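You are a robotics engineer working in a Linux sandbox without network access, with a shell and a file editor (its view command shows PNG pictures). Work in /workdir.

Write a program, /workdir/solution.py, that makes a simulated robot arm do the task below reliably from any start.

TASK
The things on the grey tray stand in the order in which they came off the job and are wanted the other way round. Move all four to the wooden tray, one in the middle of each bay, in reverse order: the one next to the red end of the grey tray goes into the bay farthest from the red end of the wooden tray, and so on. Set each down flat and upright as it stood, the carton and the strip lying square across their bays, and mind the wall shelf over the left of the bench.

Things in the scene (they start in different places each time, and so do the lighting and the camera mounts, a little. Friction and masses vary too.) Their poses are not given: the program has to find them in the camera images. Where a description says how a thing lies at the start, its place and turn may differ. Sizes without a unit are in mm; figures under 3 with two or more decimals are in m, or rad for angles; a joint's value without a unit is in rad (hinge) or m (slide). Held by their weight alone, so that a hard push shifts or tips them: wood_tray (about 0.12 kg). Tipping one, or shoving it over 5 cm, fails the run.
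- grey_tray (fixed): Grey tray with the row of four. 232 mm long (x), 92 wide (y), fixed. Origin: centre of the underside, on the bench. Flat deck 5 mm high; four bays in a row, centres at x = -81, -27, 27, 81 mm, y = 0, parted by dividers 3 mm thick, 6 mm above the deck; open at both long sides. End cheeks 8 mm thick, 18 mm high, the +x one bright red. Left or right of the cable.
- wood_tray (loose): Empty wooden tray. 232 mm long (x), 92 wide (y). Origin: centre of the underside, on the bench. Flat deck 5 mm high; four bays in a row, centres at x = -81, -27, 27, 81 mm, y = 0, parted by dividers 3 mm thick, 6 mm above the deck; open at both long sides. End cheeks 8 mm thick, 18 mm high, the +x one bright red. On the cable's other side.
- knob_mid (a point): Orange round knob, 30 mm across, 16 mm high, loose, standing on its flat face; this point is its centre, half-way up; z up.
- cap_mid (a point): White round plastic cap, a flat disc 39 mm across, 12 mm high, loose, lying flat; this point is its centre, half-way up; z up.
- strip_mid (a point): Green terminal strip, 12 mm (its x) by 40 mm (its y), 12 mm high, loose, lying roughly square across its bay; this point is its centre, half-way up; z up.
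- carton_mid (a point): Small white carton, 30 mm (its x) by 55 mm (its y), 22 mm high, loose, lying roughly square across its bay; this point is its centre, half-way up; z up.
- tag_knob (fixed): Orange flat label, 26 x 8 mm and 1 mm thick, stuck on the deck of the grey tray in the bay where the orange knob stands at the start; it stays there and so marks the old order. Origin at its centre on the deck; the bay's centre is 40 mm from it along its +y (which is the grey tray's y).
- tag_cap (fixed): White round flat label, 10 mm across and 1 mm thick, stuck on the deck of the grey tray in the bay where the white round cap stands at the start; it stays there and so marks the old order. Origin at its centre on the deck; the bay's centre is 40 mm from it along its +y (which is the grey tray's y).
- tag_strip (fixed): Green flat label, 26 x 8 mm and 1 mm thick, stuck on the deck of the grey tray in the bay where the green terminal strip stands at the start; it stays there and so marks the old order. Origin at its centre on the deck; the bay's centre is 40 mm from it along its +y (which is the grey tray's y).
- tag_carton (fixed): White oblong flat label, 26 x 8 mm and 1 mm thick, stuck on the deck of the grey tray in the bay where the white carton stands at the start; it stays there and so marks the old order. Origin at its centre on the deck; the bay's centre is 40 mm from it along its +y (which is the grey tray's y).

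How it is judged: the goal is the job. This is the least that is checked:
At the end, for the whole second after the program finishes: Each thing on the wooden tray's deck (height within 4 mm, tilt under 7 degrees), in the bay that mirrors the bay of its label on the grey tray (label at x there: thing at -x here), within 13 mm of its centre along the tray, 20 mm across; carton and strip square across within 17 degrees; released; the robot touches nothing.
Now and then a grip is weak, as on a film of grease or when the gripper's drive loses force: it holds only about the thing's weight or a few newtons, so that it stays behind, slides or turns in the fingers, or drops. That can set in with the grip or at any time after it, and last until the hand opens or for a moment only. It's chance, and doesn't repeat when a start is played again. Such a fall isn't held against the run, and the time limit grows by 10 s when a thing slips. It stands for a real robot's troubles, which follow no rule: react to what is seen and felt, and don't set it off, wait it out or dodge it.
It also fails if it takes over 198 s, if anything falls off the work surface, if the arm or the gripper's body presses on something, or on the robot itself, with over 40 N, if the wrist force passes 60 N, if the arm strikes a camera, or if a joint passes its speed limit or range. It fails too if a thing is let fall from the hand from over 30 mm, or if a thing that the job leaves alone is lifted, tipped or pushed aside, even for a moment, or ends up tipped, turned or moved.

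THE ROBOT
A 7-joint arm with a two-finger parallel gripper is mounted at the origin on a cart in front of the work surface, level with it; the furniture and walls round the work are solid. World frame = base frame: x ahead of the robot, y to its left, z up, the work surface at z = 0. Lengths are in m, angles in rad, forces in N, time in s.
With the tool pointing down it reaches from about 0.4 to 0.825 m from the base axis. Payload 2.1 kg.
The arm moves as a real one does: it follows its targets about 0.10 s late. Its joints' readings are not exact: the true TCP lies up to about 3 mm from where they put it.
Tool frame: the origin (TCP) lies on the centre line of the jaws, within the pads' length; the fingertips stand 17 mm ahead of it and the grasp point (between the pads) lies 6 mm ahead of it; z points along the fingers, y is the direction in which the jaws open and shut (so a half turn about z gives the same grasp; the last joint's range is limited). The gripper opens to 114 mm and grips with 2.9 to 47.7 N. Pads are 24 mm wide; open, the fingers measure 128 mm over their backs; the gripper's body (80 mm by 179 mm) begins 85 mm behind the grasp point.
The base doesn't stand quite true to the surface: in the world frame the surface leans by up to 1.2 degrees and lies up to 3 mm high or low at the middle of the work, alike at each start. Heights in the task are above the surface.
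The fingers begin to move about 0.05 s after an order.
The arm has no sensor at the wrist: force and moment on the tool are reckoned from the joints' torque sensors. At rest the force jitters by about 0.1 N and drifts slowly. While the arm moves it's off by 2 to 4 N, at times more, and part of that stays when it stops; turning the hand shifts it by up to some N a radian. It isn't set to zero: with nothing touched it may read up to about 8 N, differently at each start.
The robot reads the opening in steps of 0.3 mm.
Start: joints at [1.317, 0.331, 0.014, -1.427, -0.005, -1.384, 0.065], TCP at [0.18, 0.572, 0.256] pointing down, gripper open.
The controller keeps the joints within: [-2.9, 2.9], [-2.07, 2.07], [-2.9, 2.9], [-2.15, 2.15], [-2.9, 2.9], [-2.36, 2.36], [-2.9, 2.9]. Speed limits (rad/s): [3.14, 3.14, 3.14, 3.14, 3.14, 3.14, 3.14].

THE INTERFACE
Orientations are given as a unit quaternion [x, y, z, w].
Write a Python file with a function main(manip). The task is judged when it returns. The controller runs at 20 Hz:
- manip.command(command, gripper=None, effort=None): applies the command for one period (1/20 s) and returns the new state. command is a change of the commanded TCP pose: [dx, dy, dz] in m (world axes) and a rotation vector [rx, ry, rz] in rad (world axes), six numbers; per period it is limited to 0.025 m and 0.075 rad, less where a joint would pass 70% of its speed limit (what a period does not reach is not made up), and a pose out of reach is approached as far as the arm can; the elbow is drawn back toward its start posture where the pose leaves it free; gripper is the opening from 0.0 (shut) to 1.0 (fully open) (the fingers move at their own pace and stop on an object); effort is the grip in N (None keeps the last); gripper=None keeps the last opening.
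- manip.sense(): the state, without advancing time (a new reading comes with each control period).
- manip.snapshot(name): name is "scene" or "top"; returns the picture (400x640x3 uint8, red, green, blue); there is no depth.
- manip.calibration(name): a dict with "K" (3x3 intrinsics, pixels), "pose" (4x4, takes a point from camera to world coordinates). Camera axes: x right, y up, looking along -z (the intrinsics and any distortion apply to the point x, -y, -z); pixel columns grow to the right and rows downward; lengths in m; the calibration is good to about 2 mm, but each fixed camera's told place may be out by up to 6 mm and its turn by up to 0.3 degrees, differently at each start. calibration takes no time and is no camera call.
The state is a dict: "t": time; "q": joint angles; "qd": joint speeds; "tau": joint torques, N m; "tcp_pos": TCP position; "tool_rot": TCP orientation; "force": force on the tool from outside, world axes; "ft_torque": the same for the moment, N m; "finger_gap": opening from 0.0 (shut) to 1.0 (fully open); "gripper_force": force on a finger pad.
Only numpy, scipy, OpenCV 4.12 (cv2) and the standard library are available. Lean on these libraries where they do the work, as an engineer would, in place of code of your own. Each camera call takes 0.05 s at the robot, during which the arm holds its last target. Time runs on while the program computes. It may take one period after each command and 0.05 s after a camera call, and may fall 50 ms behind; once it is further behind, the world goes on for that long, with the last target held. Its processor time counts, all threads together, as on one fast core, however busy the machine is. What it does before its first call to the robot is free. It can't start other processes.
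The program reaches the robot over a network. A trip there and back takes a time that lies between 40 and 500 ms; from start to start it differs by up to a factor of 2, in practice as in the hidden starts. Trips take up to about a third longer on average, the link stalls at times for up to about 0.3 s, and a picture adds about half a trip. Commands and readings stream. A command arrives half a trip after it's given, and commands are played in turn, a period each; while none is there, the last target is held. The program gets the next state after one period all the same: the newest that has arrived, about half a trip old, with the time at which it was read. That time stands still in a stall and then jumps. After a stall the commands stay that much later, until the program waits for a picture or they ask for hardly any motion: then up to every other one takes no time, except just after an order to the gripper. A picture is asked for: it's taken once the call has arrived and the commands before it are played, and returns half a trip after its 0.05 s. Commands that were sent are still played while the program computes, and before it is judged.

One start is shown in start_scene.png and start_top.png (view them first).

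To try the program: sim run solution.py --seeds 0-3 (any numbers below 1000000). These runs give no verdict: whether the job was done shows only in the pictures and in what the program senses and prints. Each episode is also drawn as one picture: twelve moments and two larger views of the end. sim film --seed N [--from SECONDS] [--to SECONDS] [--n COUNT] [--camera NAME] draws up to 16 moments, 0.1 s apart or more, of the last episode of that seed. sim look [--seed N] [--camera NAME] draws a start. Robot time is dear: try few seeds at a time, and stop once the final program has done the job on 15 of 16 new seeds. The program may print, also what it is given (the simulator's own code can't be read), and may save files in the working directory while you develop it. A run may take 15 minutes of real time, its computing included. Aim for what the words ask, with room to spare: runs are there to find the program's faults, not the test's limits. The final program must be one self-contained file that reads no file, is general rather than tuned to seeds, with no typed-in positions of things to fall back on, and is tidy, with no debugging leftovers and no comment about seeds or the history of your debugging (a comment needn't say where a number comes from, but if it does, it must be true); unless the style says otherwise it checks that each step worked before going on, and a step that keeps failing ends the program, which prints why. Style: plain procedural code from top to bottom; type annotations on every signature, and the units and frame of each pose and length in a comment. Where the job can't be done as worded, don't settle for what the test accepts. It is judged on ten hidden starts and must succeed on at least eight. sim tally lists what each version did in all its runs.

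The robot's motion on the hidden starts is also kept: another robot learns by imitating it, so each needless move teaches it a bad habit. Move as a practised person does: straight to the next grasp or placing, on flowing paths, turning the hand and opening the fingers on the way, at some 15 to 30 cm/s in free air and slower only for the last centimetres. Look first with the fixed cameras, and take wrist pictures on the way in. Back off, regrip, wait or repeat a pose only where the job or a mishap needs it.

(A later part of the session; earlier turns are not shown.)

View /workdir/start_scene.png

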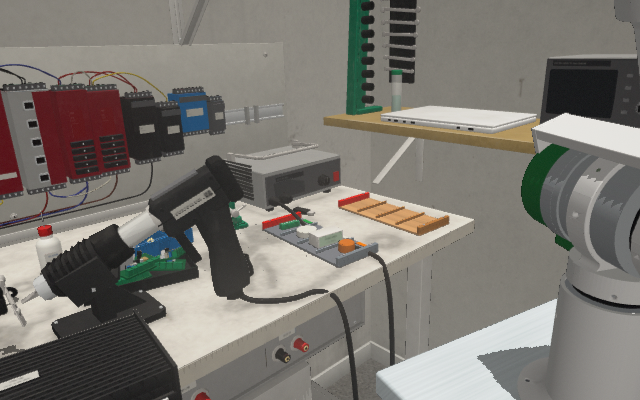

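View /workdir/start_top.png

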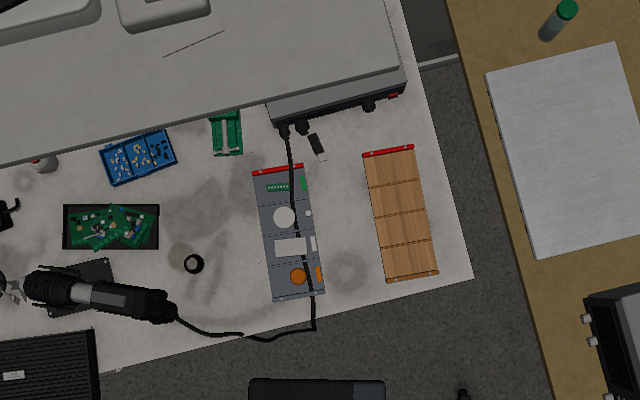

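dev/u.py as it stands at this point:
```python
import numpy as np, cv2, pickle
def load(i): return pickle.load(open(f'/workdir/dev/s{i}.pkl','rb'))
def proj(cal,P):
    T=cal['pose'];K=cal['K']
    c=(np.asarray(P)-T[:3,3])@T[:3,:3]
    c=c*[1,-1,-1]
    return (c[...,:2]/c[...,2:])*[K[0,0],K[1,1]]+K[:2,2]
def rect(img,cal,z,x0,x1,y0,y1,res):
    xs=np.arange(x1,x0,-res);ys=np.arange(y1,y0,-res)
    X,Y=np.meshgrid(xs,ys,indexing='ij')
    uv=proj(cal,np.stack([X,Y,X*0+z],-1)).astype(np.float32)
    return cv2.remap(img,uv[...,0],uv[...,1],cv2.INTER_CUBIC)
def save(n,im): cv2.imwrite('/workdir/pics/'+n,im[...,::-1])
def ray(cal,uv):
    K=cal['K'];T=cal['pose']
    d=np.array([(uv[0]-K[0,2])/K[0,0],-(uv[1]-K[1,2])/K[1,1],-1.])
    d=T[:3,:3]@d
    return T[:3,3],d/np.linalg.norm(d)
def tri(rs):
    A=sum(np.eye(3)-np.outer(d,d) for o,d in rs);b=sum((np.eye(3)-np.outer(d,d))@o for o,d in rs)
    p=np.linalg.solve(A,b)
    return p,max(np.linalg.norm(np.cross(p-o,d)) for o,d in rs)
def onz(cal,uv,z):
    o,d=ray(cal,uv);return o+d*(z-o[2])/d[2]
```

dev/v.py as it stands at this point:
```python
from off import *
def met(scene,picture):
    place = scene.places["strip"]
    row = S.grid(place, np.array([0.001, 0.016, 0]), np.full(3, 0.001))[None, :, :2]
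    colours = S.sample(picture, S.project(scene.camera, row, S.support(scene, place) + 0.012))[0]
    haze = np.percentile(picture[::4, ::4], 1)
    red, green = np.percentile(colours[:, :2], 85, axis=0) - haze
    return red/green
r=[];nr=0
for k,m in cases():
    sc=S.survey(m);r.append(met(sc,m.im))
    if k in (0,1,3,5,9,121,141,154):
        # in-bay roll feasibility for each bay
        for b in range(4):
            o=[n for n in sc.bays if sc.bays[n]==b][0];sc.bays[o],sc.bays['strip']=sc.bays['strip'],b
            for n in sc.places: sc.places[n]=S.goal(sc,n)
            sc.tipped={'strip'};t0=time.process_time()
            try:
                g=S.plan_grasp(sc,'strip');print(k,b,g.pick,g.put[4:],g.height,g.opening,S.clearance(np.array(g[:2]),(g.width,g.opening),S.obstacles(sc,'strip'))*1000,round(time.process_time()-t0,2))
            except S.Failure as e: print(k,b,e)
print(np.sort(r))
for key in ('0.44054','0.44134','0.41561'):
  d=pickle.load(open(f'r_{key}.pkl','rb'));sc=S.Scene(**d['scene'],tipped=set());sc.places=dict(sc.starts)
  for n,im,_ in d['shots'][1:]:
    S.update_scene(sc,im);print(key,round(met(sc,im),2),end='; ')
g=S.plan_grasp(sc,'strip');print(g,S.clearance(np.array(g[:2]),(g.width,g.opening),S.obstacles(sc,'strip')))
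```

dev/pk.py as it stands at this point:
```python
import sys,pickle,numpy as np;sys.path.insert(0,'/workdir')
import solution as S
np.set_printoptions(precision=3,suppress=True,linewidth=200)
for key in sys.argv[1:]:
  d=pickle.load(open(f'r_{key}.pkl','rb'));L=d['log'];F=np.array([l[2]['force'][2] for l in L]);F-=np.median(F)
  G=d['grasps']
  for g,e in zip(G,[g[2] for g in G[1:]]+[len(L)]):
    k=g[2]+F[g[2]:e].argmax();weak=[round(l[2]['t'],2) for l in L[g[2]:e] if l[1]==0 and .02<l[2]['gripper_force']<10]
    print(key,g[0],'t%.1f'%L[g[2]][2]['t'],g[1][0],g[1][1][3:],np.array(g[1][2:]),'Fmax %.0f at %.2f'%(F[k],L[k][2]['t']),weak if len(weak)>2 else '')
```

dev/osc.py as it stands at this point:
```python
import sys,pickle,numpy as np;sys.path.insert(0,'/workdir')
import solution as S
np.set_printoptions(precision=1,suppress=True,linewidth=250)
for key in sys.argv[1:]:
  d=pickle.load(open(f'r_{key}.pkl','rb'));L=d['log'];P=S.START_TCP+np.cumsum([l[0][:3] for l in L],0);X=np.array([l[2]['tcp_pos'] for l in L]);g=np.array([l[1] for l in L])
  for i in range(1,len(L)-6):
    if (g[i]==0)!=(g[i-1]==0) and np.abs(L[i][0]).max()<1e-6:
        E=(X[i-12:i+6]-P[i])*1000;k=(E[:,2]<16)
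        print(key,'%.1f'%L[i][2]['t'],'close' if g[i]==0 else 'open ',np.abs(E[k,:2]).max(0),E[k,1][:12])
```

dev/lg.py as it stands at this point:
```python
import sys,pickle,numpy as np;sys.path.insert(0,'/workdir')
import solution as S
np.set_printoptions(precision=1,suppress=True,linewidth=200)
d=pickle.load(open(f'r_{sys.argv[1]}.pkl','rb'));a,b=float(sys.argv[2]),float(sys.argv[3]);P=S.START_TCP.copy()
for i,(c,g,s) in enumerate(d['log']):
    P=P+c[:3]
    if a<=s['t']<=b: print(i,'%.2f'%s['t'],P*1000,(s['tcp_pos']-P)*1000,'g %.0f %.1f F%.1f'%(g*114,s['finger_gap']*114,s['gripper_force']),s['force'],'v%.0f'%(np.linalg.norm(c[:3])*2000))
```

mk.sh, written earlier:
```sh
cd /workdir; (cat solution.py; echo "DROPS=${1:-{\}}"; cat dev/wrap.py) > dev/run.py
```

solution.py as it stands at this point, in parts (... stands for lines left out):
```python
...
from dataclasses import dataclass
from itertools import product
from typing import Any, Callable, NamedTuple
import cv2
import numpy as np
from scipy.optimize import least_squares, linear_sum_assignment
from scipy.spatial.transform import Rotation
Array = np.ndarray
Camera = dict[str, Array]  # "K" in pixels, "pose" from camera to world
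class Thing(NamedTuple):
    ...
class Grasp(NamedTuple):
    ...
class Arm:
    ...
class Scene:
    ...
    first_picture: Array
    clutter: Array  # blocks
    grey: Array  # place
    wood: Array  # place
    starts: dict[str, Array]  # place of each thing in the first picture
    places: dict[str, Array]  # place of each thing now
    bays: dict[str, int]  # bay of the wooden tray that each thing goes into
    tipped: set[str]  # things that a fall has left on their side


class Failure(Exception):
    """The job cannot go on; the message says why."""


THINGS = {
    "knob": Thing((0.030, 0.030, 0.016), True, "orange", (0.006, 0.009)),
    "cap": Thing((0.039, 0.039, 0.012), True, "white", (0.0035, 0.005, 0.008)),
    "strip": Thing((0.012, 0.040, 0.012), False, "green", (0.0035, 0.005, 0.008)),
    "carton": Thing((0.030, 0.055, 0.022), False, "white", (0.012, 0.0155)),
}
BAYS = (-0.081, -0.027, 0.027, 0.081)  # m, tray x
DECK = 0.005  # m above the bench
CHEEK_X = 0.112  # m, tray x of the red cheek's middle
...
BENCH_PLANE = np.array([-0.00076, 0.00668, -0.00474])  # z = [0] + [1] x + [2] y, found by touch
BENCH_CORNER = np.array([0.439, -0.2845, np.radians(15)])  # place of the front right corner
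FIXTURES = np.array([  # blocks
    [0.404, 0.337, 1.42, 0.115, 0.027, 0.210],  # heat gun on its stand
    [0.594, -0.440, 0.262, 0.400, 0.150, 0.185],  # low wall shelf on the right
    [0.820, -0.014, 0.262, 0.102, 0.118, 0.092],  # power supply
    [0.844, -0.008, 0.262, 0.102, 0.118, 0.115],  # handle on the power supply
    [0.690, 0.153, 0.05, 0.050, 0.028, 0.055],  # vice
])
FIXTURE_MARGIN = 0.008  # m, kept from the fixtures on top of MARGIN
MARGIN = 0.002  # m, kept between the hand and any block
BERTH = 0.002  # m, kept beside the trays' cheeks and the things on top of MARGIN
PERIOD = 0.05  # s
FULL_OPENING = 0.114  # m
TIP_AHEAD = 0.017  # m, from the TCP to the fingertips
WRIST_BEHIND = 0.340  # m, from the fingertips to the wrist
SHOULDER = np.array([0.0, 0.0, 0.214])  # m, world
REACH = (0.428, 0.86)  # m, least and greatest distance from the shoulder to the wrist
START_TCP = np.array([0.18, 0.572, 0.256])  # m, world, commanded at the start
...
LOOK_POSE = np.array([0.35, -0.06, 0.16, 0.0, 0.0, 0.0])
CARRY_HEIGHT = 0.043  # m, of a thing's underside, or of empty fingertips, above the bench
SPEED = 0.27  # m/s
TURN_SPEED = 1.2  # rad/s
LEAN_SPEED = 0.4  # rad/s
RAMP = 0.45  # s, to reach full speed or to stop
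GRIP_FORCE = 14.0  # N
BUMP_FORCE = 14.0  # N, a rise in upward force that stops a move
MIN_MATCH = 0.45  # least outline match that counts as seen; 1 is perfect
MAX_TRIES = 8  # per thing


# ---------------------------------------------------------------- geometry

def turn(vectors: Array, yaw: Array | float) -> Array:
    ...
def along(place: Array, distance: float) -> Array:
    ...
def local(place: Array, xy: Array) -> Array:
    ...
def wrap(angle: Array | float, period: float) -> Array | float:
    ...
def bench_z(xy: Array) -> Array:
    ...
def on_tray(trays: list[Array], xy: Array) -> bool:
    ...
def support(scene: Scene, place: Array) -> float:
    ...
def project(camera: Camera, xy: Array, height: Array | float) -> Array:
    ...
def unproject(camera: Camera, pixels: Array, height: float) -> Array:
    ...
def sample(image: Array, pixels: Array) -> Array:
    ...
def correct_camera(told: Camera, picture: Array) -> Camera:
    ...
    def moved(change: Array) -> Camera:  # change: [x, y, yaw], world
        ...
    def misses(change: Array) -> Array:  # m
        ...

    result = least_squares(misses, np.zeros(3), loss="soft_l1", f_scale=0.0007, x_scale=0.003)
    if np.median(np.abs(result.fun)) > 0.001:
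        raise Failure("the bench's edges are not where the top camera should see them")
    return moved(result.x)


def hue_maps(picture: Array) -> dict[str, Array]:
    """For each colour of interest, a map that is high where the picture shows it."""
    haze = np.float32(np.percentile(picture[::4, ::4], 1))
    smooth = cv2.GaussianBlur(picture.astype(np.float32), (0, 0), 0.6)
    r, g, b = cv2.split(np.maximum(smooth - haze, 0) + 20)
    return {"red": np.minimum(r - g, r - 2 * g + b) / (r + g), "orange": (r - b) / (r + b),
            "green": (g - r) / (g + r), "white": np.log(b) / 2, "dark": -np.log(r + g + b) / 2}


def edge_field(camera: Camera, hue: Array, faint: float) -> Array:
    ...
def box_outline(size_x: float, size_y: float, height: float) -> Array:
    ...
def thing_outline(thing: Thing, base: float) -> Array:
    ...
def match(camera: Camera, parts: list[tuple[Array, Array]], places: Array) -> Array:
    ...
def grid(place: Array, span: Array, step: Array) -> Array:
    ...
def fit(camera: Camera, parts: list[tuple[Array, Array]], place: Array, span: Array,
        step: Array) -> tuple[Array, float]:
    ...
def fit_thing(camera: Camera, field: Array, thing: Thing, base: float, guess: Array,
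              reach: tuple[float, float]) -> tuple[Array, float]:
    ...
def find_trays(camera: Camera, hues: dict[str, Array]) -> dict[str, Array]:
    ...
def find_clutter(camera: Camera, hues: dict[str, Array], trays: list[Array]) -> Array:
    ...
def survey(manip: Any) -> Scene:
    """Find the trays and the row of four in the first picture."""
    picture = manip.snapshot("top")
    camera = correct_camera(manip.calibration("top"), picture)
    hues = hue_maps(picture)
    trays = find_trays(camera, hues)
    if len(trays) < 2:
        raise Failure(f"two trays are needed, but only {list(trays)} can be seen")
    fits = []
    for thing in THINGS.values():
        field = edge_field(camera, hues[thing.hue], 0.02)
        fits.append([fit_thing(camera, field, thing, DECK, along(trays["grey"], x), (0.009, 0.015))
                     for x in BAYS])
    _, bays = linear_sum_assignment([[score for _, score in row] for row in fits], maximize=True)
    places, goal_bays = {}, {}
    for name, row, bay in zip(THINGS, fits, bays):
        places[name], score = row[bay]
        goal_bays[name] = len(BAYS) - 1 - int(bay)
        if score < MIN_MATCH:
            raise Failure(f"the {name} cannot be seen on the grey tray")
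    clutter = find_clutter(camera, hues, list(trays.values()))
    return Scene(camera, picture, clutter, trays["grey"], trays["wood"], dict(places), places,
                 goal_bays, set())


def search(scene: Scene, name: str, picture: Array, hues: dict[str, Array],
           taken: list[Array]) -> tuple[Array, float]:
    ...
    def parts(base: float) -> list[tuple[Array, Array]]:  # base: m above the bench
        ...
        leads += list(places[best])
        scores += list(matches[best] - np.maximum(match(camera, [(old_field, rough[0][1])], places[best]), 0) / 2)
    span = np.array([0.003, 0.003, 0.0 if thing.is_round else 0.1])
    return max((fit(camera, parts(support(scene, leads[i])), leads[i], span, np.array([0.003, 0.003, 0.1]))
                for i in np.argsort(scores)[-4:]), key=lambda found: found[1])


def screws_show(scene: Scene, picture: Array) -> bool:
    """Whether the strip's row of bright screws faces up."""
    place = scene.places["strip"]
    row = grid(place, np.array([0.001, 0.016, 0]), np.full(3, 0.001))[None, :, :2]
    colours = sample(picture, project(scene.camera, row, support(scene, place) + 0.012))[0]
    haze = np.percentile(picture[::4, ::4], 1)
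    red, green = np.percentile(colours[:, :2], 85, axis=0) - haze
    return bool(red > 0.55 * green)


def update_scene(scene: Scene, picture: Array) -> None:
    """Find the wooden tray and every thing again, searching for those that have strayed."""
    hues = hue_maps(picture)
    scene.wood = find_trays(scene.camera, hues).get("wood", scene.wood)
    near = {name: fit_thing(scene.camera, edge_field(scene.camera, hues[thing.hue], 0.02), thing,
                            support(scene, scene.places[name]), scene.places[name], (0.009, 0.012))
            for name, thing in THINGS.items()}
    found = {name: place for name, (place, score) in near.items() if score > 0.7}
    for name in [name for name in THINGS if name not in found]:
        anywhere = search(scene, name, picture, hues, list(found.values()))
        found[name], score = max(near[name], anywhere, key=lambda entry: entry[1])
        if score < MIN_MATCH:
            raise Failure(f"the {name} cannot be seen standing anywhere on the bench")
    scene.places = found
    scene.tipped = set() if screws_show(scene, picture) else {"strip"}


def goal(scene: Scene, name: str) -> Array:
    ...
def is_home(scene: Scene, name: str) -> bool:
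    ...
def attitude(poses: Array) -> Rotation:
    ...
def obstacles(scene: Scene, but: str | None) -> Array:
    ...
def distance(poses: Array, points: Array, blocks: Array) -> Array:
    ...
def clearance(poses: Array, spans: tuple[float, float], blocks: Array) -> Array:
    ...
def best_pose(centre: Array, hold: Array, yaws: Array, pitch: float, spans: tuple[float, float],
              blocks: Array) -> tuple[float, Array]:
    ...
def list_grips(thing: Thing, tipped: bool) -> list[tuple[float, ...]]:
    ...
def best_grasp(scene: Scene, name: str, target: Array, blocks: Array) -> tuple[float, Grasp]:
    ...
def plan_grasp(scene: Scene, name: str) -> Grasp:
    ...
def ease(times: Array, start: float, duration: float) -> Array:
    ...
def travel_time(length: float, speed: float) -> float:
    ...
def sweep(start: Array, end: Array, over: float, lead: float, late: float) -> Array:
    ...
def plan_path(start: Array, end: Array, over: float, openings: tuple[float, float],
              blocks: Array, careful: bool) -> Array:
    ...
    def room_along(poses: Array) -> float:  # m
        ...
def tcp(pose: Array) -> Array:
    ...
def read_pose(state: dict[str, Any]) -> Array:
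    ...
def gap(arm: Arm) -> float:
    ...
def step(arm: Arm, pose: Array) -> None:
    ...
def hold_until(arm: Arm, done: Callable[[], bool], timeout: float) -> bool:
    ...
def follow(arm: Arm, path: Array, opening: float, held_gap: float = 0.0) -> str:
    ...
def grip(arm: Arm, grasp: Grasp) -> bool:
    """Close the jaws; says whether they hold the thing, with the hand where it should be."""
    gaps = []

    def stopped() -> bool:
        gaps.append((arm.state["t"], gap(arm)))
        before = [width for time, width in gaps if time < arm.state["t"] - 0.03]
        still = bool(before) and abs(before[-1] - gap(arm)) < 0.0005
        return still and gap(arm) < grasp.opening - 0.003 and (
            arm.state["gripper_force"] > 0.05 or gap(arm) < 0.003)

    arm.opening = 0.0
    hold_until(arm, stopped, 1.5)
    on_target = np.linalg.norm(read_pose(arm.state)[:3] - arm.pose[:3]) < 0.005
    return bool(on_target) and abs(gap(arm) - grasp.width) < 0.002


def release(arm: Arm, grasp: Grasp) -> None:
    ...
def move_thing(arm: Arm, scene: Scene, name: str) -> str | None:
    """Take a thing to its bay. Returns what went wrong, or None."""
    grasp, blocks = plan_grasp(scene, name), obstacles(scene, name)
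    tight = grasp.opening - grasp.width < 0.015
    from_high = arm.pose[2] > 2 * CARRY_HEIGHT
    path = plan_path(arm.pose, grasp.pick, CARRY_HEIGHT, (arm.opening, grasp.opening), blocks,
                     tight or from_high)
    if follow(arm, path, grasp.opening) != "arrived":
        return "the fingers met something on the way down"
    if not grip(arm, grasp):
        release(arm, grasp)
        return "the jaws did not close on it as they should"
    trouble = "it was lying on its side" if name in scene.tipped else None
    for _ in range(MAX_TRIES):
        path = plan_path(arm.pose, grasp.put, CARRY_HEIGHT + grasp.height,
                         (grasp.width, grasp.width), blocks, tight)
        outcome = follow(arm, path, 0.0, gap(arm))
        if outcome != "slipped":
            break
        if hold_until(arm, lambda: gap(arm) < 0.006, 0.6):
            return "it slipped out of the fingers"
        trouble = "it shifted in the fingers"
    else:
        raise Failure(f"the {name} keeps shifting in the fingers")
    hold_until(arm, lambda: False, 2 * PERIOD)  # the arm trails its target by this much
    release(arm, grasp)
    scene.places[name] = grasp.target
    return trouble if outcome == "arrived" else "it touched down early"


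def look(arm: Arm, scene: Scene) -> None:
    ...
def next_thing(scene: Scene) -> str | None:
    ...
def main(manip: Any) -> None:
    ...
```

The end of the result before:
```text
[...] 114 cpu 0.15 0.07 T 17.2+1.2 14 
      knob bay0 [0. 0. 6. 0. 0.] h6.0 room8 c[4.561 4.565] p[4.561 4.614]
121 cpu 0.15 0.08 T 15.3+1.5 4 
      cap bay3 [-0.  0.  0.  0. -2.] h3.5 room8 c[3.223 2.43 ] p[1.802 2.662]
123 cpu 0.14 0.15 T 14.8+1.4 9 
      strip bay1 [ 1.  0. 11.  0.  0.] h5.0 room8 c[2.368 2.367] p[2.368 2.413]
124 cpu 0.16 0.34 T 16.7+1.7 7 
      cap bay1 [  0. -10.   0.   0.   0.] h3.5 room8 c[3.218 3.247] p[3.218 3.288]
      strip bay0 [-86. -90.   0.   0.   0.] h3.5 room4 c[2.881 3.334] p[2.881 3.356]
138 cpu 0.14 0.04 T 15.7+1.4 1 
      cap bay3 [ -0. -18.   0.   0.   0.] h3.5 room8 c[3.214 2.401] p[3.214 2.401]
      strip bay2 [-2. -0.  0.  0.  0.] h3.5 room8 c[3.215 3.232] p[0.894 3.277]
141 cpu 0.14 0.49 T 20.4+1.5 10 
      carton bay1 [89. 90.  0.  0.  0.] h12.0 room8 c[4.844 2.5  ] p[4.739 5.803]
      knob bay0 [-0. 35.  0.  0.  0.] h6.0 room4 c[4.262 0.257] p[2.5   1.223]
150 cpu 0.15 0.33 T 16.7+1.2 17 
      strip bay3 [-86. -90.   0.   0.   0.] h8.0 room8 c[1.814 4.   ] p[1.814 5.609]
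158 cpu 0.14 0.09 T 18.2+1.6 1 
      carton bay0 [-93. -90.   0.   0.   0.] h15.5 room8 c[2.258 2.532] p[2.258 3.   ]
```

```bash
cd /workdir; python3 - <<'E'
s=open('solution.py').read()
def rep(a,b):
    global s
    assert s.count(a)==1,a
    s=s.replace(a,b)
rep("MIN_MATCH = 0.45","MIN_MATCH = 0.48")
rep("abs(gap(arm) - grasp.width) < 0.002","-0.002 < gap(arm) - grasp.width < 0.005")
open('solution.py','w').write(s)
E
sh dev/mk.sh "{'tip':['carton']}"; cat >> dev/run.py <<'E'
_us=update_scene;_k=[0]
def update_scene(scene,picture):
    _us(scene,picture);_k[0]+=1
    if _k[0]<4: scene.tipped.add('carton')
    else: raise Failure('test over')
E
sim run dev/run.py --seeds 11; cd dev; cat > v.py <<'E'
import sys,pickle,numpy as np,cv2;sys.path.insert(0,'/workdir')
import solution as S
from u import save
d=pickle.load(open('r_0.41667.pkl','rb'));sc=S.Scene(**d['scene']);t=[]
for n,im,side in d['shots'][1:]:
    g=S.goal(sc,'carton');f=S.edge_field(sc.camera,S.hue_maps(im)['white'],.02);c=S.THINGS['carton']
    print([round(S.fit_thing(sc.camera,f,th,.005,g,(.012,.012))[1],2) for th in (c,c._replace(size=(.022,.055,.03)))])
    u,v=S.project(sc.camera,g[:2],.02).astype(int);u2,v2=S.project(d['side_cal'],g[:2],.02).astype(int)
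    t.append(np.vstack([cv2.resize(x,None,fx=6,fy=6,interpolation=cv2.INTER_CUBIC) for x in (im[v-30:v+30,u-35:u+35],side[v2-30:v2+30,u2-35:u2+35])]))
save('m.png',np.hstack(t))
E
python3 v.py
```

View /workdir/pics/m.png

```text
seed 11: ran (44.98 s, 0.12 s of it while the program computed)
  peaks (forces smoothed over 0.04 s; joint_speed as a share of its limit): {'wrist_N': 5.61, 'joint_speed': 0.59}
  printed:
    9.1 s, carton: it was lying on its side
    19.4 s, carton: it was lying on its side
    29.6 s, carton: it was lying on its side
    39.9 s, carton: it was lying on its side
    Stopped: test over.
    log 0.41667
seed 11 drawn, picture: /workdir/pics/film_31_11.png
1 run
[0.74, 0.86]
[0.87, 0.58]
[0.75, 0.86]
[0.87, 0.57]
```

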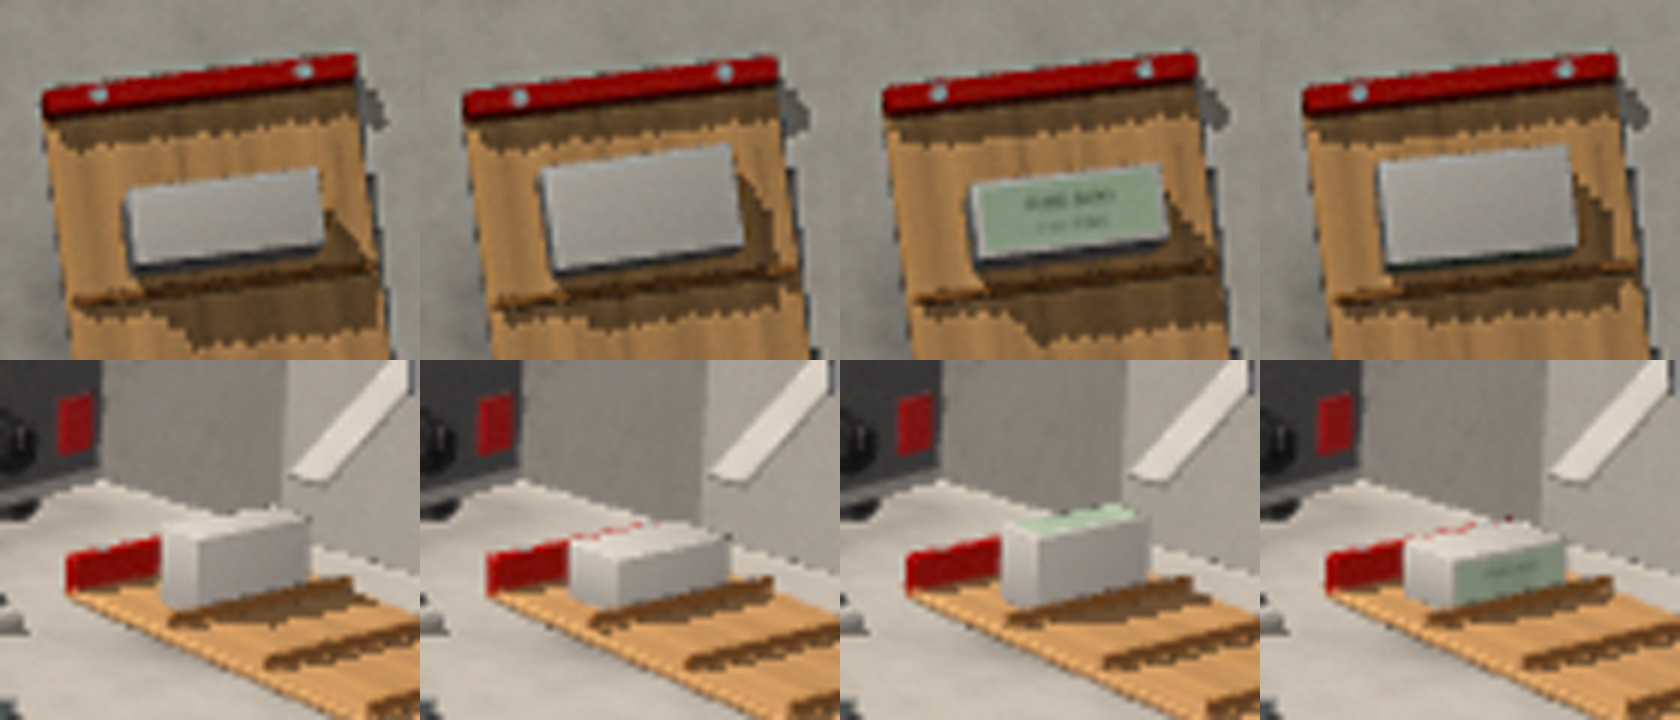

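```bash
cd /workdir; python3 - <<'E'
s=open('solution.py').read()
def rep(a,b):
    global s
    assert s.count(a)==1,a
    s=s.replace(a,b)
def between(a,b,new):
    global s
    i=s.index(a);j=s.index(b);s=s[:i]+new+s[j:]
rep('''    tipped: set[str]  # things that a fall has left on their side
''','''    tipped: set[str]  # things that a fall has left not upright
    carton_side: str  # the narrow side of the carton that was last seen facing up, if any
''')
rep("goal_bays, set())",'goal_bays, set(), "")')
between("def screws_show(","def update_scene(",'''def top_colours(scene: Scene, name: str, picture: Array, span: tuple[float, float]) -> Array:
    """Colours (n, 3), less haze, of a thing's top within span (m, its x and y) of its middle."""
    place = scene.places[name]
    points = grid(place, np.r_[span, 0.0], np.full(3, 0.001))[None, :, :2]
    pixels = project(scene.camera, points, support(scene, place) + THINGS[name].size[2])
    return sample(picture, pixels)[0] - haze(picture)


def check_upright(scene: Scene, picture: Array, hues: dict[str, Array]) -> None:
    """Note whether the strip and the carton stand the right way up.

    The strip shows its bright screws when it does. The carton, turned over and over towards the
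    robot, shows its plain side, its bottom, its green label and then its top again.
    """
    red, green, _ = np.percentile(top_colours(scene, "strip", picture, (0.001, 0.016)), 85, axis=0)
    scene.tipped = set() if red > 0.55 * green else {"strip"}
    carton, place = THINGS["carton"], scene.places["carton"]
    field = edge_field(scene.camera, hues["white"], 0.02)
    (_, wide), (side_place, narrow) = (
        fit_thing(scene.camera, field, shape, support(scene, place), place, (0.006, 0.003))
        for shape in (carton, carton._replace(size=carton.size[::-1])))
    on_side = narrow > max(wide + 0.05, 0.7)
    if on_side:
        scene.places["carton"] = side_place
        red, green, _ = np.median(top_colours(scene, "carton", picture, (0.005, 0.018)), axis=0)
        scene.carton_side = "label" if green > 1.08 * red else "plain"
    if on_side or scene.carton_side == "plain":
        scene.tipped.add("carton")


''')
rep('''    scene.tipped = set() if screws_show(scene, picture) else {"strip"}
''','''    check_upright(scene, picture, hues)
''')
rep('''def hue_maps(picture: Array) -> dict[str, Array]:''','''def haze(picture: Array) -> float:
    """The grey level at which a picture shows black."""
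    return float(np.percentile(picture[::4, ::4], 1))


def hue_maps(picture: Array) -> dict[str, Array]:''')
rep("    haze = np.float32(np.percentile(picture[::4, ::4], 1))\n","")
rep("smooth - haze, 0","smooth - haze(picture), 0")
rep('"it was lying on its side"','"it was not upright"')
open('solution.py','w').write(s)
E
cd dev; cat > v.py <<'E'
import sys,pickle,glob,numpy as np,cv2;sys.path.insert(0,'/workdir')
import solution as S
for f in ['r_0.41667.pkl']+sorted(glob.glob('keep/*')):
  d=pickle.load(open(f,'rb'));d['scene'].update(tipped=set(),carton_side='');sc=S.Scene(**d['scene']);sc.places=dict(sc.starts);o=[]
  for n,im,side in d['shots'][1:]:
    S.update_scene(sc,im);r,g,_=np.median(S.top_colours(sc,'carton',im,(.005,.018)),0);o.append((','.join(sc.tipped),sc.carton_side,round(float(g/r),2)))
  print(f,o)
E
python3 v.py; cd ..; sh dev/mk.sh; sim run dev/run.py --seeds 141,158,121,150,124
```

```text
r_0.41667.pkl [('carton', 'plain', 0.97), ('carton', 'plain', 0.97), ('carton', 'label', 1.13), ('', 'label', 0.97)]
keep/r_0.41323.pkl [('', '', 1.01), ('', '', 1.01), ('', '', 1.01), ('', '', 1.01), ('', '', 1.01), ('', '', 1.01), ('', '', 1.01), ('', '', 1.01), ('', '', 1.01), ('', '', 1.01), ('', '', 1.01), ('', '', 1.01), ('', '', 1.01)]
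keep/r_0.41452.pkl [('', '', 1.06), ('', '', 1.06), ('', '', 1.06), ('', '', 1.06), ('', '', 1.06), ('', '', 1.06), ('', '', 1.06), ('', '', 1.06), ('', '', 1.06)]
keep/r_0.41561.pkl [('strip', '', 1.04), ('strip', '', 1.04), ('strip', '', 1.04), ('strip', '', 1.04), ('', '', 1.04), ('', '', 1.04)]
keep/r_0.42339.pkl [('', '', 1.01), ('', '', 1.01), ('', '', 1.01), ('', '', 1.01), ('', '', 1.0), ('', '', 1.01), ('', '', 1.01), ('', '', 1.0), ('', '', 1.0)]
keep/r_0.44047.pkl [('', '', 1.02), ('', '', 1.02), ('', '', 1.02), ('', '', 1.02), ('', '', 1.02)]
keep/r_0.44054.pkl [('strip', '', 0.98), ('strip', '', 0.98), ('strip', '', 0.98), ('', '', 0.98), ('', '', 0.98)]
keep/r_0.44134.pkl [('', '', 1.04), ('', '', 1.04), ('', '', 1.04), ('', '', 1.03), ('', '', 1.03)]
seed 141: ran (31.85 s, 0.38 s of it while the program computed)
  peaks (forces smoothed over 0.04 s; joint_speed as a share of its limit): {'wrist_N': 4.78, 'joint_speed': 0.5}
  printed:
    8.6 s, strip: set down
    14.6 s, cap: set down
    20.8 s, carton: set down
    28.0 s, knob: set down
    knob: seen in bay 1, +2.2 mm along, +0.4 mm across
    cap: seen in bay 3, +0.7 mm along, -2.4 mm across
    strip: seen in bay 4, +1.4 mm along, -1.4 mm across
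    carton: seen in bay 2, -2.0 mm along, -1.2 mm across
    Done: all four stand on the wooden tray in reverse order.
    log 0.42005
seed 158: ran (27.69 s, 0.19 s of it while the program computed)
  peaks (forces smoothed over 0.04 s; joint_speed as a share of its limit): {'wrist_N': 5.23, 'joint_speed': 0.52}
  printed:
    7.9 s, cap: set down
    13.2 s, strip: set down
    18.3 s, knob: set down
    23.9 s, carton: set down
    knob: seen in bay 2, +0.7 mm along, +0.4 mm across
    cap: seen in bay 4, +0.7 mm along, -0.5 mm across
    strip: seen in bay 3, +1.4 mm along, +0.9 mm across
    carton: seen in bay 1, -0.1 mm along, +0.7 mm across
    Done: all four stand on the wooden tray in reverse order.
    log 0.41743
seed 121: ran (30.57 s, 0.16 s of it while the program computed)
  peaks (forces smoothed over 0.04 s; joint_speed as a share of its limit): {'wrist_N': 8.65, 'joint_speed': 0.22}
  printed:
    7.3 s, cap: set down
    12.0 s, strip: set down
    16.6 s, carton: set down
    19.8 s, knob: it slipped out of the fingers
    26.9 s, knob: set down
    knob: seen in bay 1, -0.2 mm along, +0.9 mm across
    cap: seen in bay 4, -0.2 mm along, +0.5 mm across
    strip: seen in bay 3, -0.6 mm along, +0.1 mm across
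    carton: seen in bay 2, +0.6 mm along, +1.3 mm across
    Done: all four stand on the wooden tray in reverse order.
    log 0.40461
seed 150: ran (31.02 s, 0.29 s of it while the program computed)
  peaks (forces smoothed over 0.04 s; joint_speed as a share of its limit): {'wrist_N': 5.3, 'joint_speed': 0.28}
  printed:
    7.7 s, strip: set down
    12.8 s, knob: set down
    17.5 s, carton: set down
    20.5 s, cap: it slipped out of the fingers
    27.7 s, cap: set down
    knob: seen in bay 3, +0.4 mm along, -0.0 mm across
    cap: seen in bay 1, +0.0 mm along, +0.0 mm across
    strip: seen in bay 4, -1.1 mm along, -0.0 mm across
    carton: seen in bay 2, +0.0 mm along, +0.4 mm across
    Done: all four stand on the wooden tray in reverse order.
    log 0.42405
seed 124: ran (31.07 s, 0.22 s of it while the program computed)
  peaks (forces smoothed over 0.04 s; joint_speed as a share of its limit): {'wrist_N': 18.22, 'joint_speed': 0.46}
  printed:
    7.2 s, carton: set down
    10.2 s, knob: it slipped out of the fingers
    16.4 s, knob: set down
    20.9 s, cap: set down
    27.0 s, strip: set down
    knob: seen in bay 3, +0.4 mm along, -0.8 mm across
    cap: seen in bay 2, -0.0 mm along, -1.1 mm across
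    strip: seen in bay 1, -1.1 mm along, -0.0 mm across
    carton: seen in bay 4, +0.0 mm along, -0.9 mm across
    Done: all four stand on the wooden tray in reverse order.
    log 0.42969
seed 121 drawn, picture: /workdir/pics/film_36_121.png
seed 124 drawn, picture: /workdir/pics/film_36_124.png
seed 141 drawn, picture: /workdir/pics/film_36_141.png
seed 150 drawn, picture: /workdir/pics/film_36_150.png
seed 158 drawn, picture: /workdir/pics/film_36_158.png
5 run
```

```bash
cd /workdir/dev; python3 pk.py 0.42969 0.40461 0.42405 0.42005 0.41743| cut -c1-230; python3 osc.py 0.42969 0.40461 0.42405 0.42005 0.41743 | cut -c1-32 | paste - - - -
```

View /workdir/pics/film_36_141.png

```text
0.42969 carton t0.3 [ 0.455 -0.083  0.02   0.273  0.     0.   ] [0.237 0.    0.   ] [0.055 0.071 0.012] Fmax 20 at 6.90 
0.42969 knob t7.2 [ 0.509 -0.068  0.014  0.273  0.     0.   ] [0.237 0.    0.   ] [0.03  0.046 0.006] Fmax 5 at 9.65 [9.71, 9.76, 9.8, 9.86, 9.91, 9.95]
0.42969 knob t11.8 [ 0.507 -0.066  0.014  0.273  0.     0.   ] [0.236 0.    0.   ] [0.03  0.046 0.006] Fmax 6 at 14.25 
0.42969 cap t16.4 [ 0.558 -0.046  0.012  0.273  0.     0.   ] [0.061 0.    0.   ] [0.039 0.055 0.004] Fmax 3 at 18.80 
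0.42969 strip t21.0 [ 0.608 -0.024  0.012  1.906  0.     0.   ] [1.807 0.    0.   ] [0.012 0.024 0.004] Fmax 5 at 24.38 
0.40461 cap t0.4 [ 0.482 -0.023  0.011  0.239  0.     0.   ] [0.189 0.    0.   ] [0.039 0.055 0.004] Fmax 6 at 7.12 
0.40461 strip t7.4 [ 0.541 -0.012  0.011  0.239  0.     0.   ] [0.189 0.    0.   ] [0.04  0.056 0.004] Fmax 5 at 10.10 
0.40461 carton t12.0 [0.588 0.007 0.02  0.289 0.    0.   ] [0.189 0.    0.   ] [0.055 0.071 0.012] Fmax 10 at 16.35 
0.40461 knob t16.6 [0.643 0.016 0.014 0.239 0.    0.   ] [0.189 0.    0.   ] [0.03  0.046 0.006] Fmax 3 at 18.47 [18.85, 19.07, 19.12, 19.16, 19.23, 19.26, 19.3, 19.38, 19.43, 19.46, 19.51]
0.40461 knob t21.6 [0.641 0.017 0.014 0.239 0.    0.   ] [0.188 0.    0.   ] [0.03  0.046 0.006] Fmax 3 at 26.70 
0.42405 strip t0.6 [ 0.411  0.135  0.01  -1.303  0.     0.   ] [-1.446  0.     0.   ] [0.012 0.024 0.004] Fmax 6 at 7.57 
0.42405 knob t7.8 [0.461 0.14  0.013 0.18  0.    0.   ] [0.124 0.    0.   ] [0.03  0.046 0.006] Fmax 3 at 10.52 
0.42405 carton t12.9 [0.515 0.154 0.019 0.268 0.    0.   ] [0.124 0.    0.   ] [0.055 0.071 0.012] Fmax 2 at 16.80 
0.42405 cap t17.5 [0.572 0.156 0.011 0.18  0.    0.   ] [0.124 0.    0.   ] [0.039 0.055 0.004] Fmax 2 at 17.67 [19.71, 19.95, 20.02, 20.07, 20.12, 20.16, 20.21, 20.27]
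0.42405 cap t22.4 [0.567 0.153 0.011 0.18  0.    0.   ] [0.124 0.    0.   ] [0.039 0.055 0.004] Fmax 3 at 26.92 
0.42005 strip t0.5 [ 0.518 -0.182  0.012  0.162  0.     0.   ] [0.167 0.    0.   ] [0.04  0.056 0.004] Fmax 2 at 3.52 [5.67, 5.72, 5.78, 5.82, 5.85, 5.92, 5.97, 6.0, 6.06, 6.12, 6.16, 6.22, 6.26, 6.33, 6.38, 6.42, 6.47, 6.51, 6.58
0.42005 cap t8.6 [ 0.575 -0.17   0.012  0.137  0.     0.   ] [0.167 0.    0.   ] [0.039 0.055 0.004] Fmax 7 at 11.88 
0.42005 carton t14.6 [ 0.625 -0.17   0.021  1.683  0.     0.   ] [1.737 0.    0.   ] [0.03  0.046 0.012] Fmax 4 at 18.06 
0.42005 knob t21.1 [ 0.677 -0.155  0.015  0.137  0.     0.   ] [0.777 0.    0.   ] [0.03  0.038 0.006] Fmax 4 at 24.33 
0.41743 cap t0.4 [ 0.446 -0.117  0.011  0.23   0.     0.   ] [0.327 0.    0.   ] [0.039 0.055 0.004] Fmax 6 at 5.07 
0.41743 strip t7.9 [ 0.496 -0.109  0.012  0.167  0.     0.   ] [0.327 0.    0.   ] [0.04  0.056 0.004] Fmax 7 at 10.92 
0.41743 knob t13.2 [ 0.545 -0.096  0.014  0.23   0.     0.   ] [0.327 0.    0.   ] [0.03  0.046 0.006] Fmax 6 at 16.02 
0.41743 carton t18.4 [ 0.599 -0.088  0.024 -1.379  0.     0.   ] [-1.244  0.     0.   ] [0.03  0.046 0.015] Fmax 2 at 21.12 
0.42969 4.2 close [0.3 1.2] [-1.	0.42969 6.8 open  [2.5 1.9] [1.9	0.42969 9.1 close [0.5 0.8] [-0.	0.42969 13.6 close [2.8 4.6] [4.
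0.42969 16.0 open  [1.4 1.1] [ 0	0.42969 18.2 close [1.9 0.9] [-0	0.42969 20.5 open  [1.  0.7] [ 0	0.42969 23.9 close [1.9 1.4] [ 0
0.42969 26.7 open  [2.1 0.7] [ 0	0.40461 4.2 close [0.5 1.3] [-1.	0.40461 6.8 open  [0.9 1.1] [0.5	0.40461 9.1 close [1.8 0.5] [ 0.
0.40461 11.4 open  [1.1 0.8] [0.	0.40461 13.6 close [1.1 1.9] [ 1	0.40461 16.0 open  [0.9 0.7] [-0	0.40461 18.4 close [1.3 1.9] [ 1
0.40461 24.0 close [2.3 6.1] [6.	0.40461 26.5 open  [0.9 1.7] [-1	0.42405 4.3 close [0.5 0.4] [0.1	0.42405 7.3 open  [1.1 1.2] [1.2
0.42405 10.1 close [2.  2.1] [ 2	0.42405 12.5 open  [2.  0.5] [ 0	0.42405 14.7 close [0.9 2.3] [ 2	0.42405 17.1 open  [1.9 1.3] [-1
0.42405 19.3 close [2.2 1.7] [ 1	0.42405 24.8 close [1.3 5.6] [5.	0.42405 27.3 open  [1.4 1.2] [-1	0.42005 4.8 close [0.6 0.6] [ 0.
0.42005 8.0 open  [1.4 1.1] [ 1.	0.42005 10.9 close [1.8 1.2] [-1	0.42005 14.0 open  [1.1 2.9] [ 2	0.42005 16.9 close [2.6 4.6] [0.
0.42005 20.2 open  [1.5 2.9] [ 2	0.42005 23.9 close [1.3 0.8] [0.	0.42005 27.6 open  [3.  1.4] [1.	0.41743 4.4 close [1.2 1.1] [1.1
0.41743 7.4 open  [1.2 2. ] [ 2.	0.41743 10.0 close [0.4 1. ] [-1	0.41743 12.7 open  [1.6 1.1] [ 0	0.41743 15.2 close [1.3 0.7] [-0
0.41743 17.8 open  [0.9 2.5] [ 2	0.41743 20.8 close [2.5 1. ] [0.	0.41743 23.4 open  [1.  0.7] [ 0
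```

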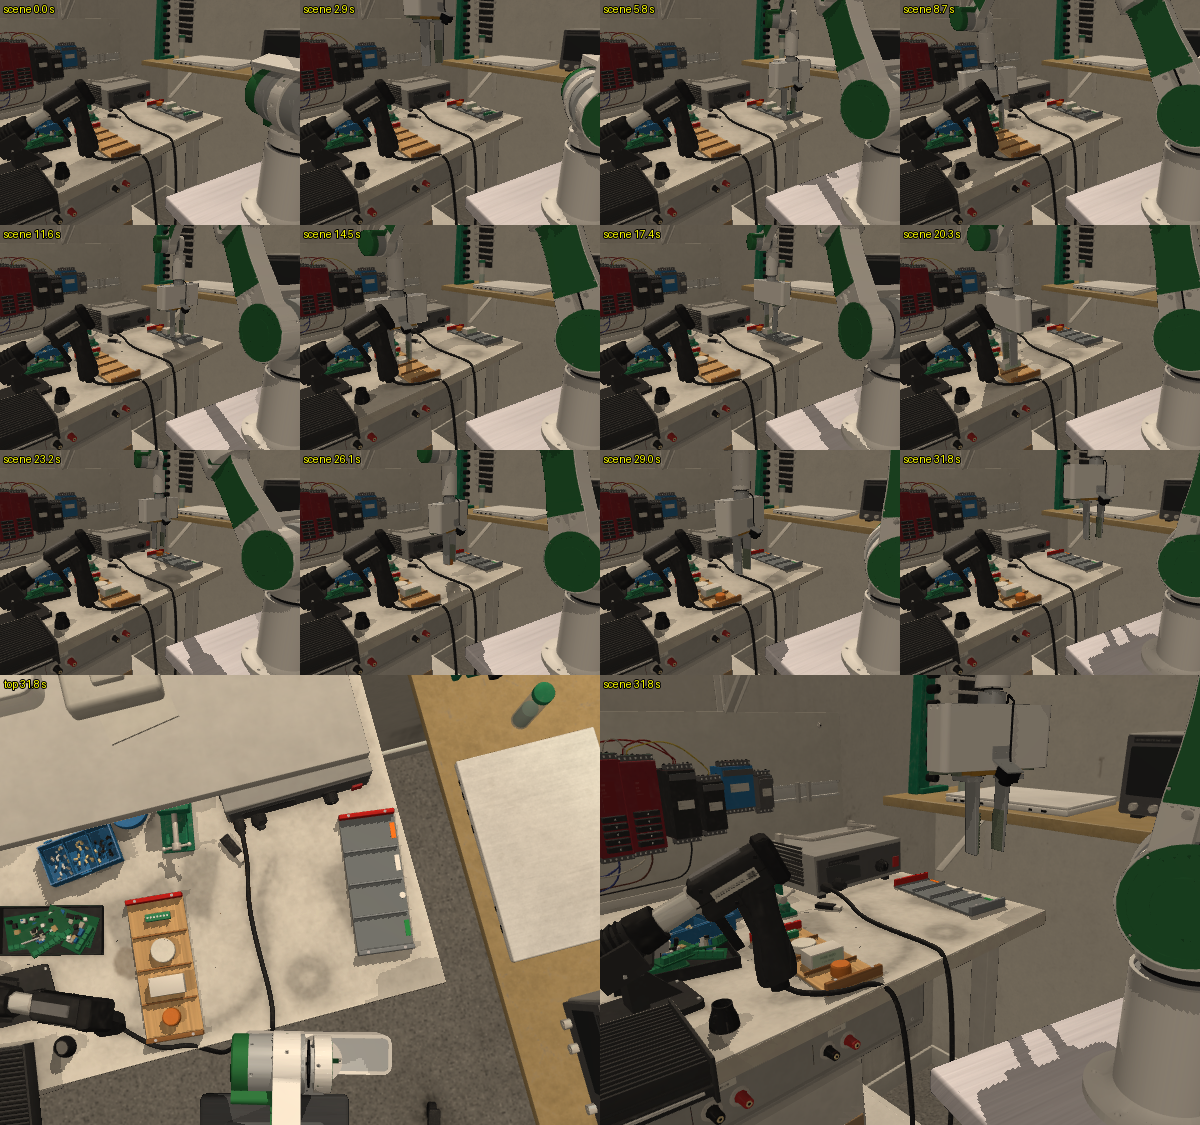

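```bash
cd /workdir/dev; python3 lg.py 0.40461 18.7 19.7; echo; python3 lg.py 0.40461 22.8 24.2; echo; python3 lg.py 0.42969 6.3 7.2;  python3 lg.py 0.42969 4.3 4.9
```

```text
365 18.73 [642.6  16.4  31.5] [ 0.5 -1.  -0.1] g 0 44.5 F0.0 [-1.7 -0.2  0.8] v0
366 18.76 [642.6  16.4  31.5] [ 0.5 -0.8 -0.1] g 0 41.4 F0.0 [-1.8 -0.3  1.1] v0
367 18.82 [642.6  16.4  31.5] [ 0.4 -0.3 -0.2] g 0 33.6 F0.0 [-2.4  0.7  1.6] v0
368 18.85 [642.6  16.4  31.5] [ 0.4 -0.2 -0.2] g 0 30.2 F0.0 [-2.2  0.5  1.5] v0
369 18.93 [642.6  16.4  31.5] [ 0.4 -0.  -0.2] g 0 29.6 F14.0 [-1.8 -0.1  1.9] v0
370 18.98 [642.6  16.4  31.5] [ 0.3  0.  -0.2] g 0 29.6 F14.0 [-1.6 -0.3  2. ] v0
371 19.02 [642.6  16.4  32.9] [ 0.3  0.1 -1.7] g 0 29.6 F14.0 [-1.6 -0.4  2.2] v3
372 19.07 [642.6  16.4  37.9] [ 0.3  0.2 -6.7] g 0 29.6 F7.8 [-1.4 -0.5  2.3] v10
373 19.12 [642.2  15.7  46.3] [  0.7   0.9 -15.1] g 0 29.9 F1.8 [-1.6 -0.6  2.2] v17
374 19.16 [641.   13.8  56. ] [  1.8   3.  -24.9] g 0 30.2 F0.7 [-1.4 -0.1  2.4] v20
375 19.23 [638.8  10.2  64. ] [  4.    6.7 -33. ] g 0 30.2 F0.6 [-1.1  0.1  1.8] v18
376 19.26 [635.3   4.7  68.5] [  7.4  12.2 -37.5] g 0 30.2 F0.6 [-1.   0.   1.6] v16
377 19.30 [630.7  -2.8  69.6] [ 12.   19.8 -38.6] g 0 30.2 F0.6 [-0.8 -0.1  1.6] v18
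378 19.38 [624.9 -12.1  69.6] [ 17.7  29.1 -38.6] g 0 30.2 F0.6 [-0.7 -0.3  1.2] v22
379 19.43 [618.4 -22.7  69.6] [ 23.1  39.6 -38.5] g 0 30.2 F0.6 [ 1.9 -1.1  0.1] v25
380 19.46 [611.3 -34.1  69.6] [ 28.3  50.9 -37.5] g 0 30.2 F0.6 [ 0.1 -1.3  0.5] v27
381 19.51 [604.2 -45.5  69.6] [ 33.4  62.2 -32.3] g 0 29.9 F0.6 [-1.5 -1.4 -1.6] v27
382 19.54 [597.1 -57.   69.6] [ 40.1  73.4 -26.5] g 0 27.9 F0.0 [-2.2  1.5 -2.2] v27
383 19.54 [592.1 -65.   69.6] [ 45.1  81.5 -26.5] g 0 27.9 F0.0 [-2.2  1.5 -2.2] v19
384 19.68 [589.3 -69.6  69.6] [47.3 79.9 -3.9] g 0 2.6 F0.0 [-1.5  1.4 -0.7] v11

439 22.81 [609.6   8.9 171.1] [-84.  -16.5   4.3] g 46 45.9 F0.0 [-1.5 -0.1 -0.6] v26
440 22.86 [619.9  11.6 165.3] [-81.3 -16.   10. ] g 46 45.9 F0.0 [-2.  -3.2  0.7] v24
441 22.91 [628.2  13.8 157.2] [-76.5 -15.   18.1] g 46 45.9 F0.0 [-1.4 -0.9 -0.3] v24
442 22.95 [634.1  15.4 147. ] [-71.7 -14.   28.2] g 46 45.9 F0.0 [-2.1 -0.4 -0.2] v24
443 23.00 [637.9  16.4 135.2] [-62.4 -11.6  39.9] g 46 45.9 F0.0 [-3.1  0.3  0.9] v25
444 23.04 [639.9  16.9 122.2] [-53.4  -9.   52.1] g 46 45.9 F0.0 [-1.4  0.3  0. ] v26
445 23.11 [640.5  17.1 109. ] [-37.2  -4.5  62.2] g 46 45.9 F0.0 [-3.1 -0.7  0.9] v26
446 23.15 [640.5  17.1  95.8] [-27.8  -1.9  71.9] g 46 45.9 F0.0 [-1.8 -0.3  1. ] v26
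447 23.21 [640.5  17.1  82.8] [-17.    1.2  77.2] g 46 45.9 F0.0 [-3.  -2.5  0.7] v26
448 23.24 [640.5  17.1  70.8] [-11.9   2.6  83.6] g 46 45.9 F0.0 [-2.5  1.4  2.1] v24
449 23.31 [640.5  17.1  60.3] [-4.6  4.7 80. ] g 46 45.9 F0.0 [ 0.1 -2.5  1.4] v21
450 23.35 [640.5  17.1  52. ] [-1.2  5.6 79. ] g 46 45.9 F0.0 [-2.3  0.   2.5] v17
451 23.39 [640.5  17.1  45.9] [ 1.9  6.  75.4] g 46 45.9 F0.0 [ 0.4 -0.9  2.6] v12
452 23.45 [640.5  17.1  42. ] [ 3.   6.1 64.4] g 46 45.9 F0.0 [ 0.5 -0.2  1.6] v8
453 23.50 [640.5  17.1  39.6] [ 3.3  6.  53.7] g 46 45.9 F0.0 [-0.7  0.6  0.1] v5
454 23.55 [640.5  17.1  38. ] [ 3.2  6.2 42.5] g 46 45.9 F0.0 [-1.   1.5  1.2] v3
455 23.59 [640.5  17.1  36.6] [ 3.1  6.5 34.1] g 46 45.9 F0.0 [ 1.2 -0.5  1. ] v3
456 23.66 [640.5  17.1  35.1] [ 2.8  6.5 22.4] g 46 45.9 F0.0 [-0.9  1.6  1.1] v3
457 23.70 [640.5  17.1  33.5] [ 2.7  6.5 17.4] g 46 45.9 F0.0 [-1.3  1.8  0. ] v3
458 23.74 [640.5  17.1  32.4] [ 2.3  6.1 13.7] g 46 45.9 F0.0 [-2.1  0.3  0.2] v2
459 23.80 [640.5  17.1  31.7] [1.9 4.9 9.8] g 46 45.9 F0.0 [-1.2 -0.1  1.4] v1
460 23.85 [640.5  17.1  31.4] [1.7 3.8 7.8] g 46 45.9 F0.0 [-1.   0.4  1.1] v0
461 23.90 [640.5  17.1  31.4] [1.6 2.8 6.3] g 46 45.9 F0.0 [-0.5  1.1  1.2] v0
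462 23.94 [640.5  17.1  31.4] [1.5 2.2 5.1] g 46 45.9 F0.0 [-0.2  0.7  1.2] v0
463 24.00 [640.5  17.1  31.4] [1.3 1.6 3.4] g 0 45.9 F0.0 [-0.4  0.3  1.8] v0
464 24.05 [640.5  17.1  31.4] [1.  1.2 2. ] g 0 45.9 F0.0 [-0.4 -0.4  1.2] v0
465 24.11 [640.5  17.1  31.4] [0.7 0.9 0.7] g 0 45.9 F0.0 [-0.  -0.7  0.8] v0
466 24.15 [640.5  17.1  31.4] [0.6 0.8 0.2] g 0 45.9 F0.0 [ 0.3 -1.2  0.7] v0
467 24.20 [640.5  17.1  31.4] [ 0.5  0.6 -0.1] g 0 45.9 F0.0 [ 0.2 -1.   0.5] v0

119 6.30 [563.1 182.5  42.1] [-5.3 -7.7 31.2] g 0 54.8 F14.0 [-3.  -0.9  0. ] v5
120 6.36 [563.1 182.5  40.6] [-2.6 -3.2 29.2] g 0 54.8 F14.0 [-2.6 -0.6  0.9] v3
121 6.40 [563.1 182.5  39. ] [-1.5 -1.  25.7] g 0 54.8 F14.0 [-3.3 -0.2  0.3] v3
122 6.44 [563.1 182.5  37.7] [-0.4  0.9 21.2] g 0 54.8 F14.0 [-3.1 -0.9 -0.5] v3
123 6.51 [563.1 182.5  36.7] [ 0.6  1.9 12.7] g 0 54.8 F14.0 [-1.6 -2.2 -0.3] v2
124 6.55 [563.1 182.5  36.2] [0.  1.5 8.9] g 0 54.8 F14.0 [-2.5  1.7 -0.2] v1
125 6.61 [563.1 182.5  36.1] [0.2 0.9 5.7] g 0 54.8 F14.0 [-2.6  2.3  0.2] v0
126 6.65 [563.1 182.5  36.1] [0.7 0.4 4.2] g 0 54.8 F14.0 [-2.1  0.8  0.8] v0
127 6.71 [563.1 182.5  36.1] [0.4 0.2 3.8] g 0 54.8 F14.0 [-3.1  1.3  8.5] v0
128 6.75 [563.1 182.5  36.1] [0.4 0.3 3.6] g 0 54.8 F14.0 [-3.5  0.2 11.2] v0
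129 6.79 [563.1 182.5  36.1] [0.3 0.3 3.5] g 71 54.8 F14.0 [-4.8 -0.4 14.5] v0
130 6.86 [563.1 182.5  36.1] [0.3 0.3 3.3] g 71 54.8 F14.0 [-6.6 -0.  17.7] v0
131 6.90 [563.1 182.5  36.1] [0.3 0.3 3.3] g 71 54.8 F14.0 [-7.   0.2 18.8] v0
132 6.95 [563.1 182.5  36.1] [0.3 0.3 3.3] g 71 54.8 F14.0 [-6.9  0.2 18.7] v0
133 7.01 [563.1 182.5  36.1] [0.5 0.4 3.2] g 71 55.1 F3.8 [-6.7  0.3 10.4] v0
134 7.06 [563.1 182.5  36.1] [2.5 1.1 0.4] g 71 58.6 F0.0 [ 1.6  1.4 -1.5] v0
135 7.10 [563.1 182.5  36.1] [-0.2 -0.4  0. ] g 71 63.2 F0.0 [-0.3  0.2 -1.9] v0
136 7.16 [563.1 182.5  36.1] [-0.8 -1.3 -1.1] g 71 68.6 F0.0 [-1.6  0.8 -1.7] v0
137 7.20 [563.1 182.5  38.2] [-0.3 -1.9 -3.3] g 71 70.1 F0.0 [-1.4 -0.2 -1. ] v4
79 4.30 [455.  -82.6  36.7] [0.1 0.2 0.3] g 0 70.9 F0.0 [-3.4 -0.7 -1.6] v0
80 4.34 [455.  -82.6  36.7] [ 0.1  0.3 -0. ] g 0 70.9 F0.0 [-3.  -0.8 -1.8] v0
81 4.41 [455.  -82.6  36.7] [ 0.2  0.5 -0.3] g 0 70.9 F0.0 [-3.4 -1.  -2.1] v0
82 4.46 [455.  -82.6  36.7] [ 0.1  0.5 -0.5] g 0 67.2 F0.0 [-3.8 -0.9 -1.5] v0
83 4.51 [455.  -82.6  36.7] [ 0.1  0.5 -0.6] g 0 61.7 F0.0 [-3.3 -1.2 -1.3] v0
84 4.55 [455.  -82.6  36.7] [ 0.   0.4 -0.8] g 0 56.3 F0.0 [-3.5 -1.  -1.3] v0
85 4.61 [455.  -82.6  36.7] [ 0.   0.4 -0.8] g 0 55.1 F14.0 [-3.2 -0.9  0.9] v0
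86 4.66 [455.  -82.6  36.7] [ 0.   0.4 -0.8] g 0 55.1 F14.0 [-3.3 -0.7  2.4] v0
87 4.70 [455.  -82.6  38.1] [ 0.   0.4 -2.3] g 0 55.1 F14.0 [-3.2 -1.   3.2] v3
88 4.75 [455.1 -82.6  43.1] [ 0.   0.3 -7.3] g 0 55.1 F14.0 [-3.2 -0.9  3.6] v10
89 4.81 [455.4 -81.9  51.5] [ -0.3  -0.4 -15.7] g 0 55.1 F14.0 [-3.4 -1.1  2.1] v17
90 4.86 [456.2 -79.8  61.2] [ -1.1  -2.5 -25.3] g 0 55.1 F14.0 [-3.4 -1.1  2.1] v20
91 4.90 [457.8 -75.9  69.2] [ -2.7  -6.4 -33.3] g 0 55.1 F14.0 [-3.5 -0.9  0.8] v18
```

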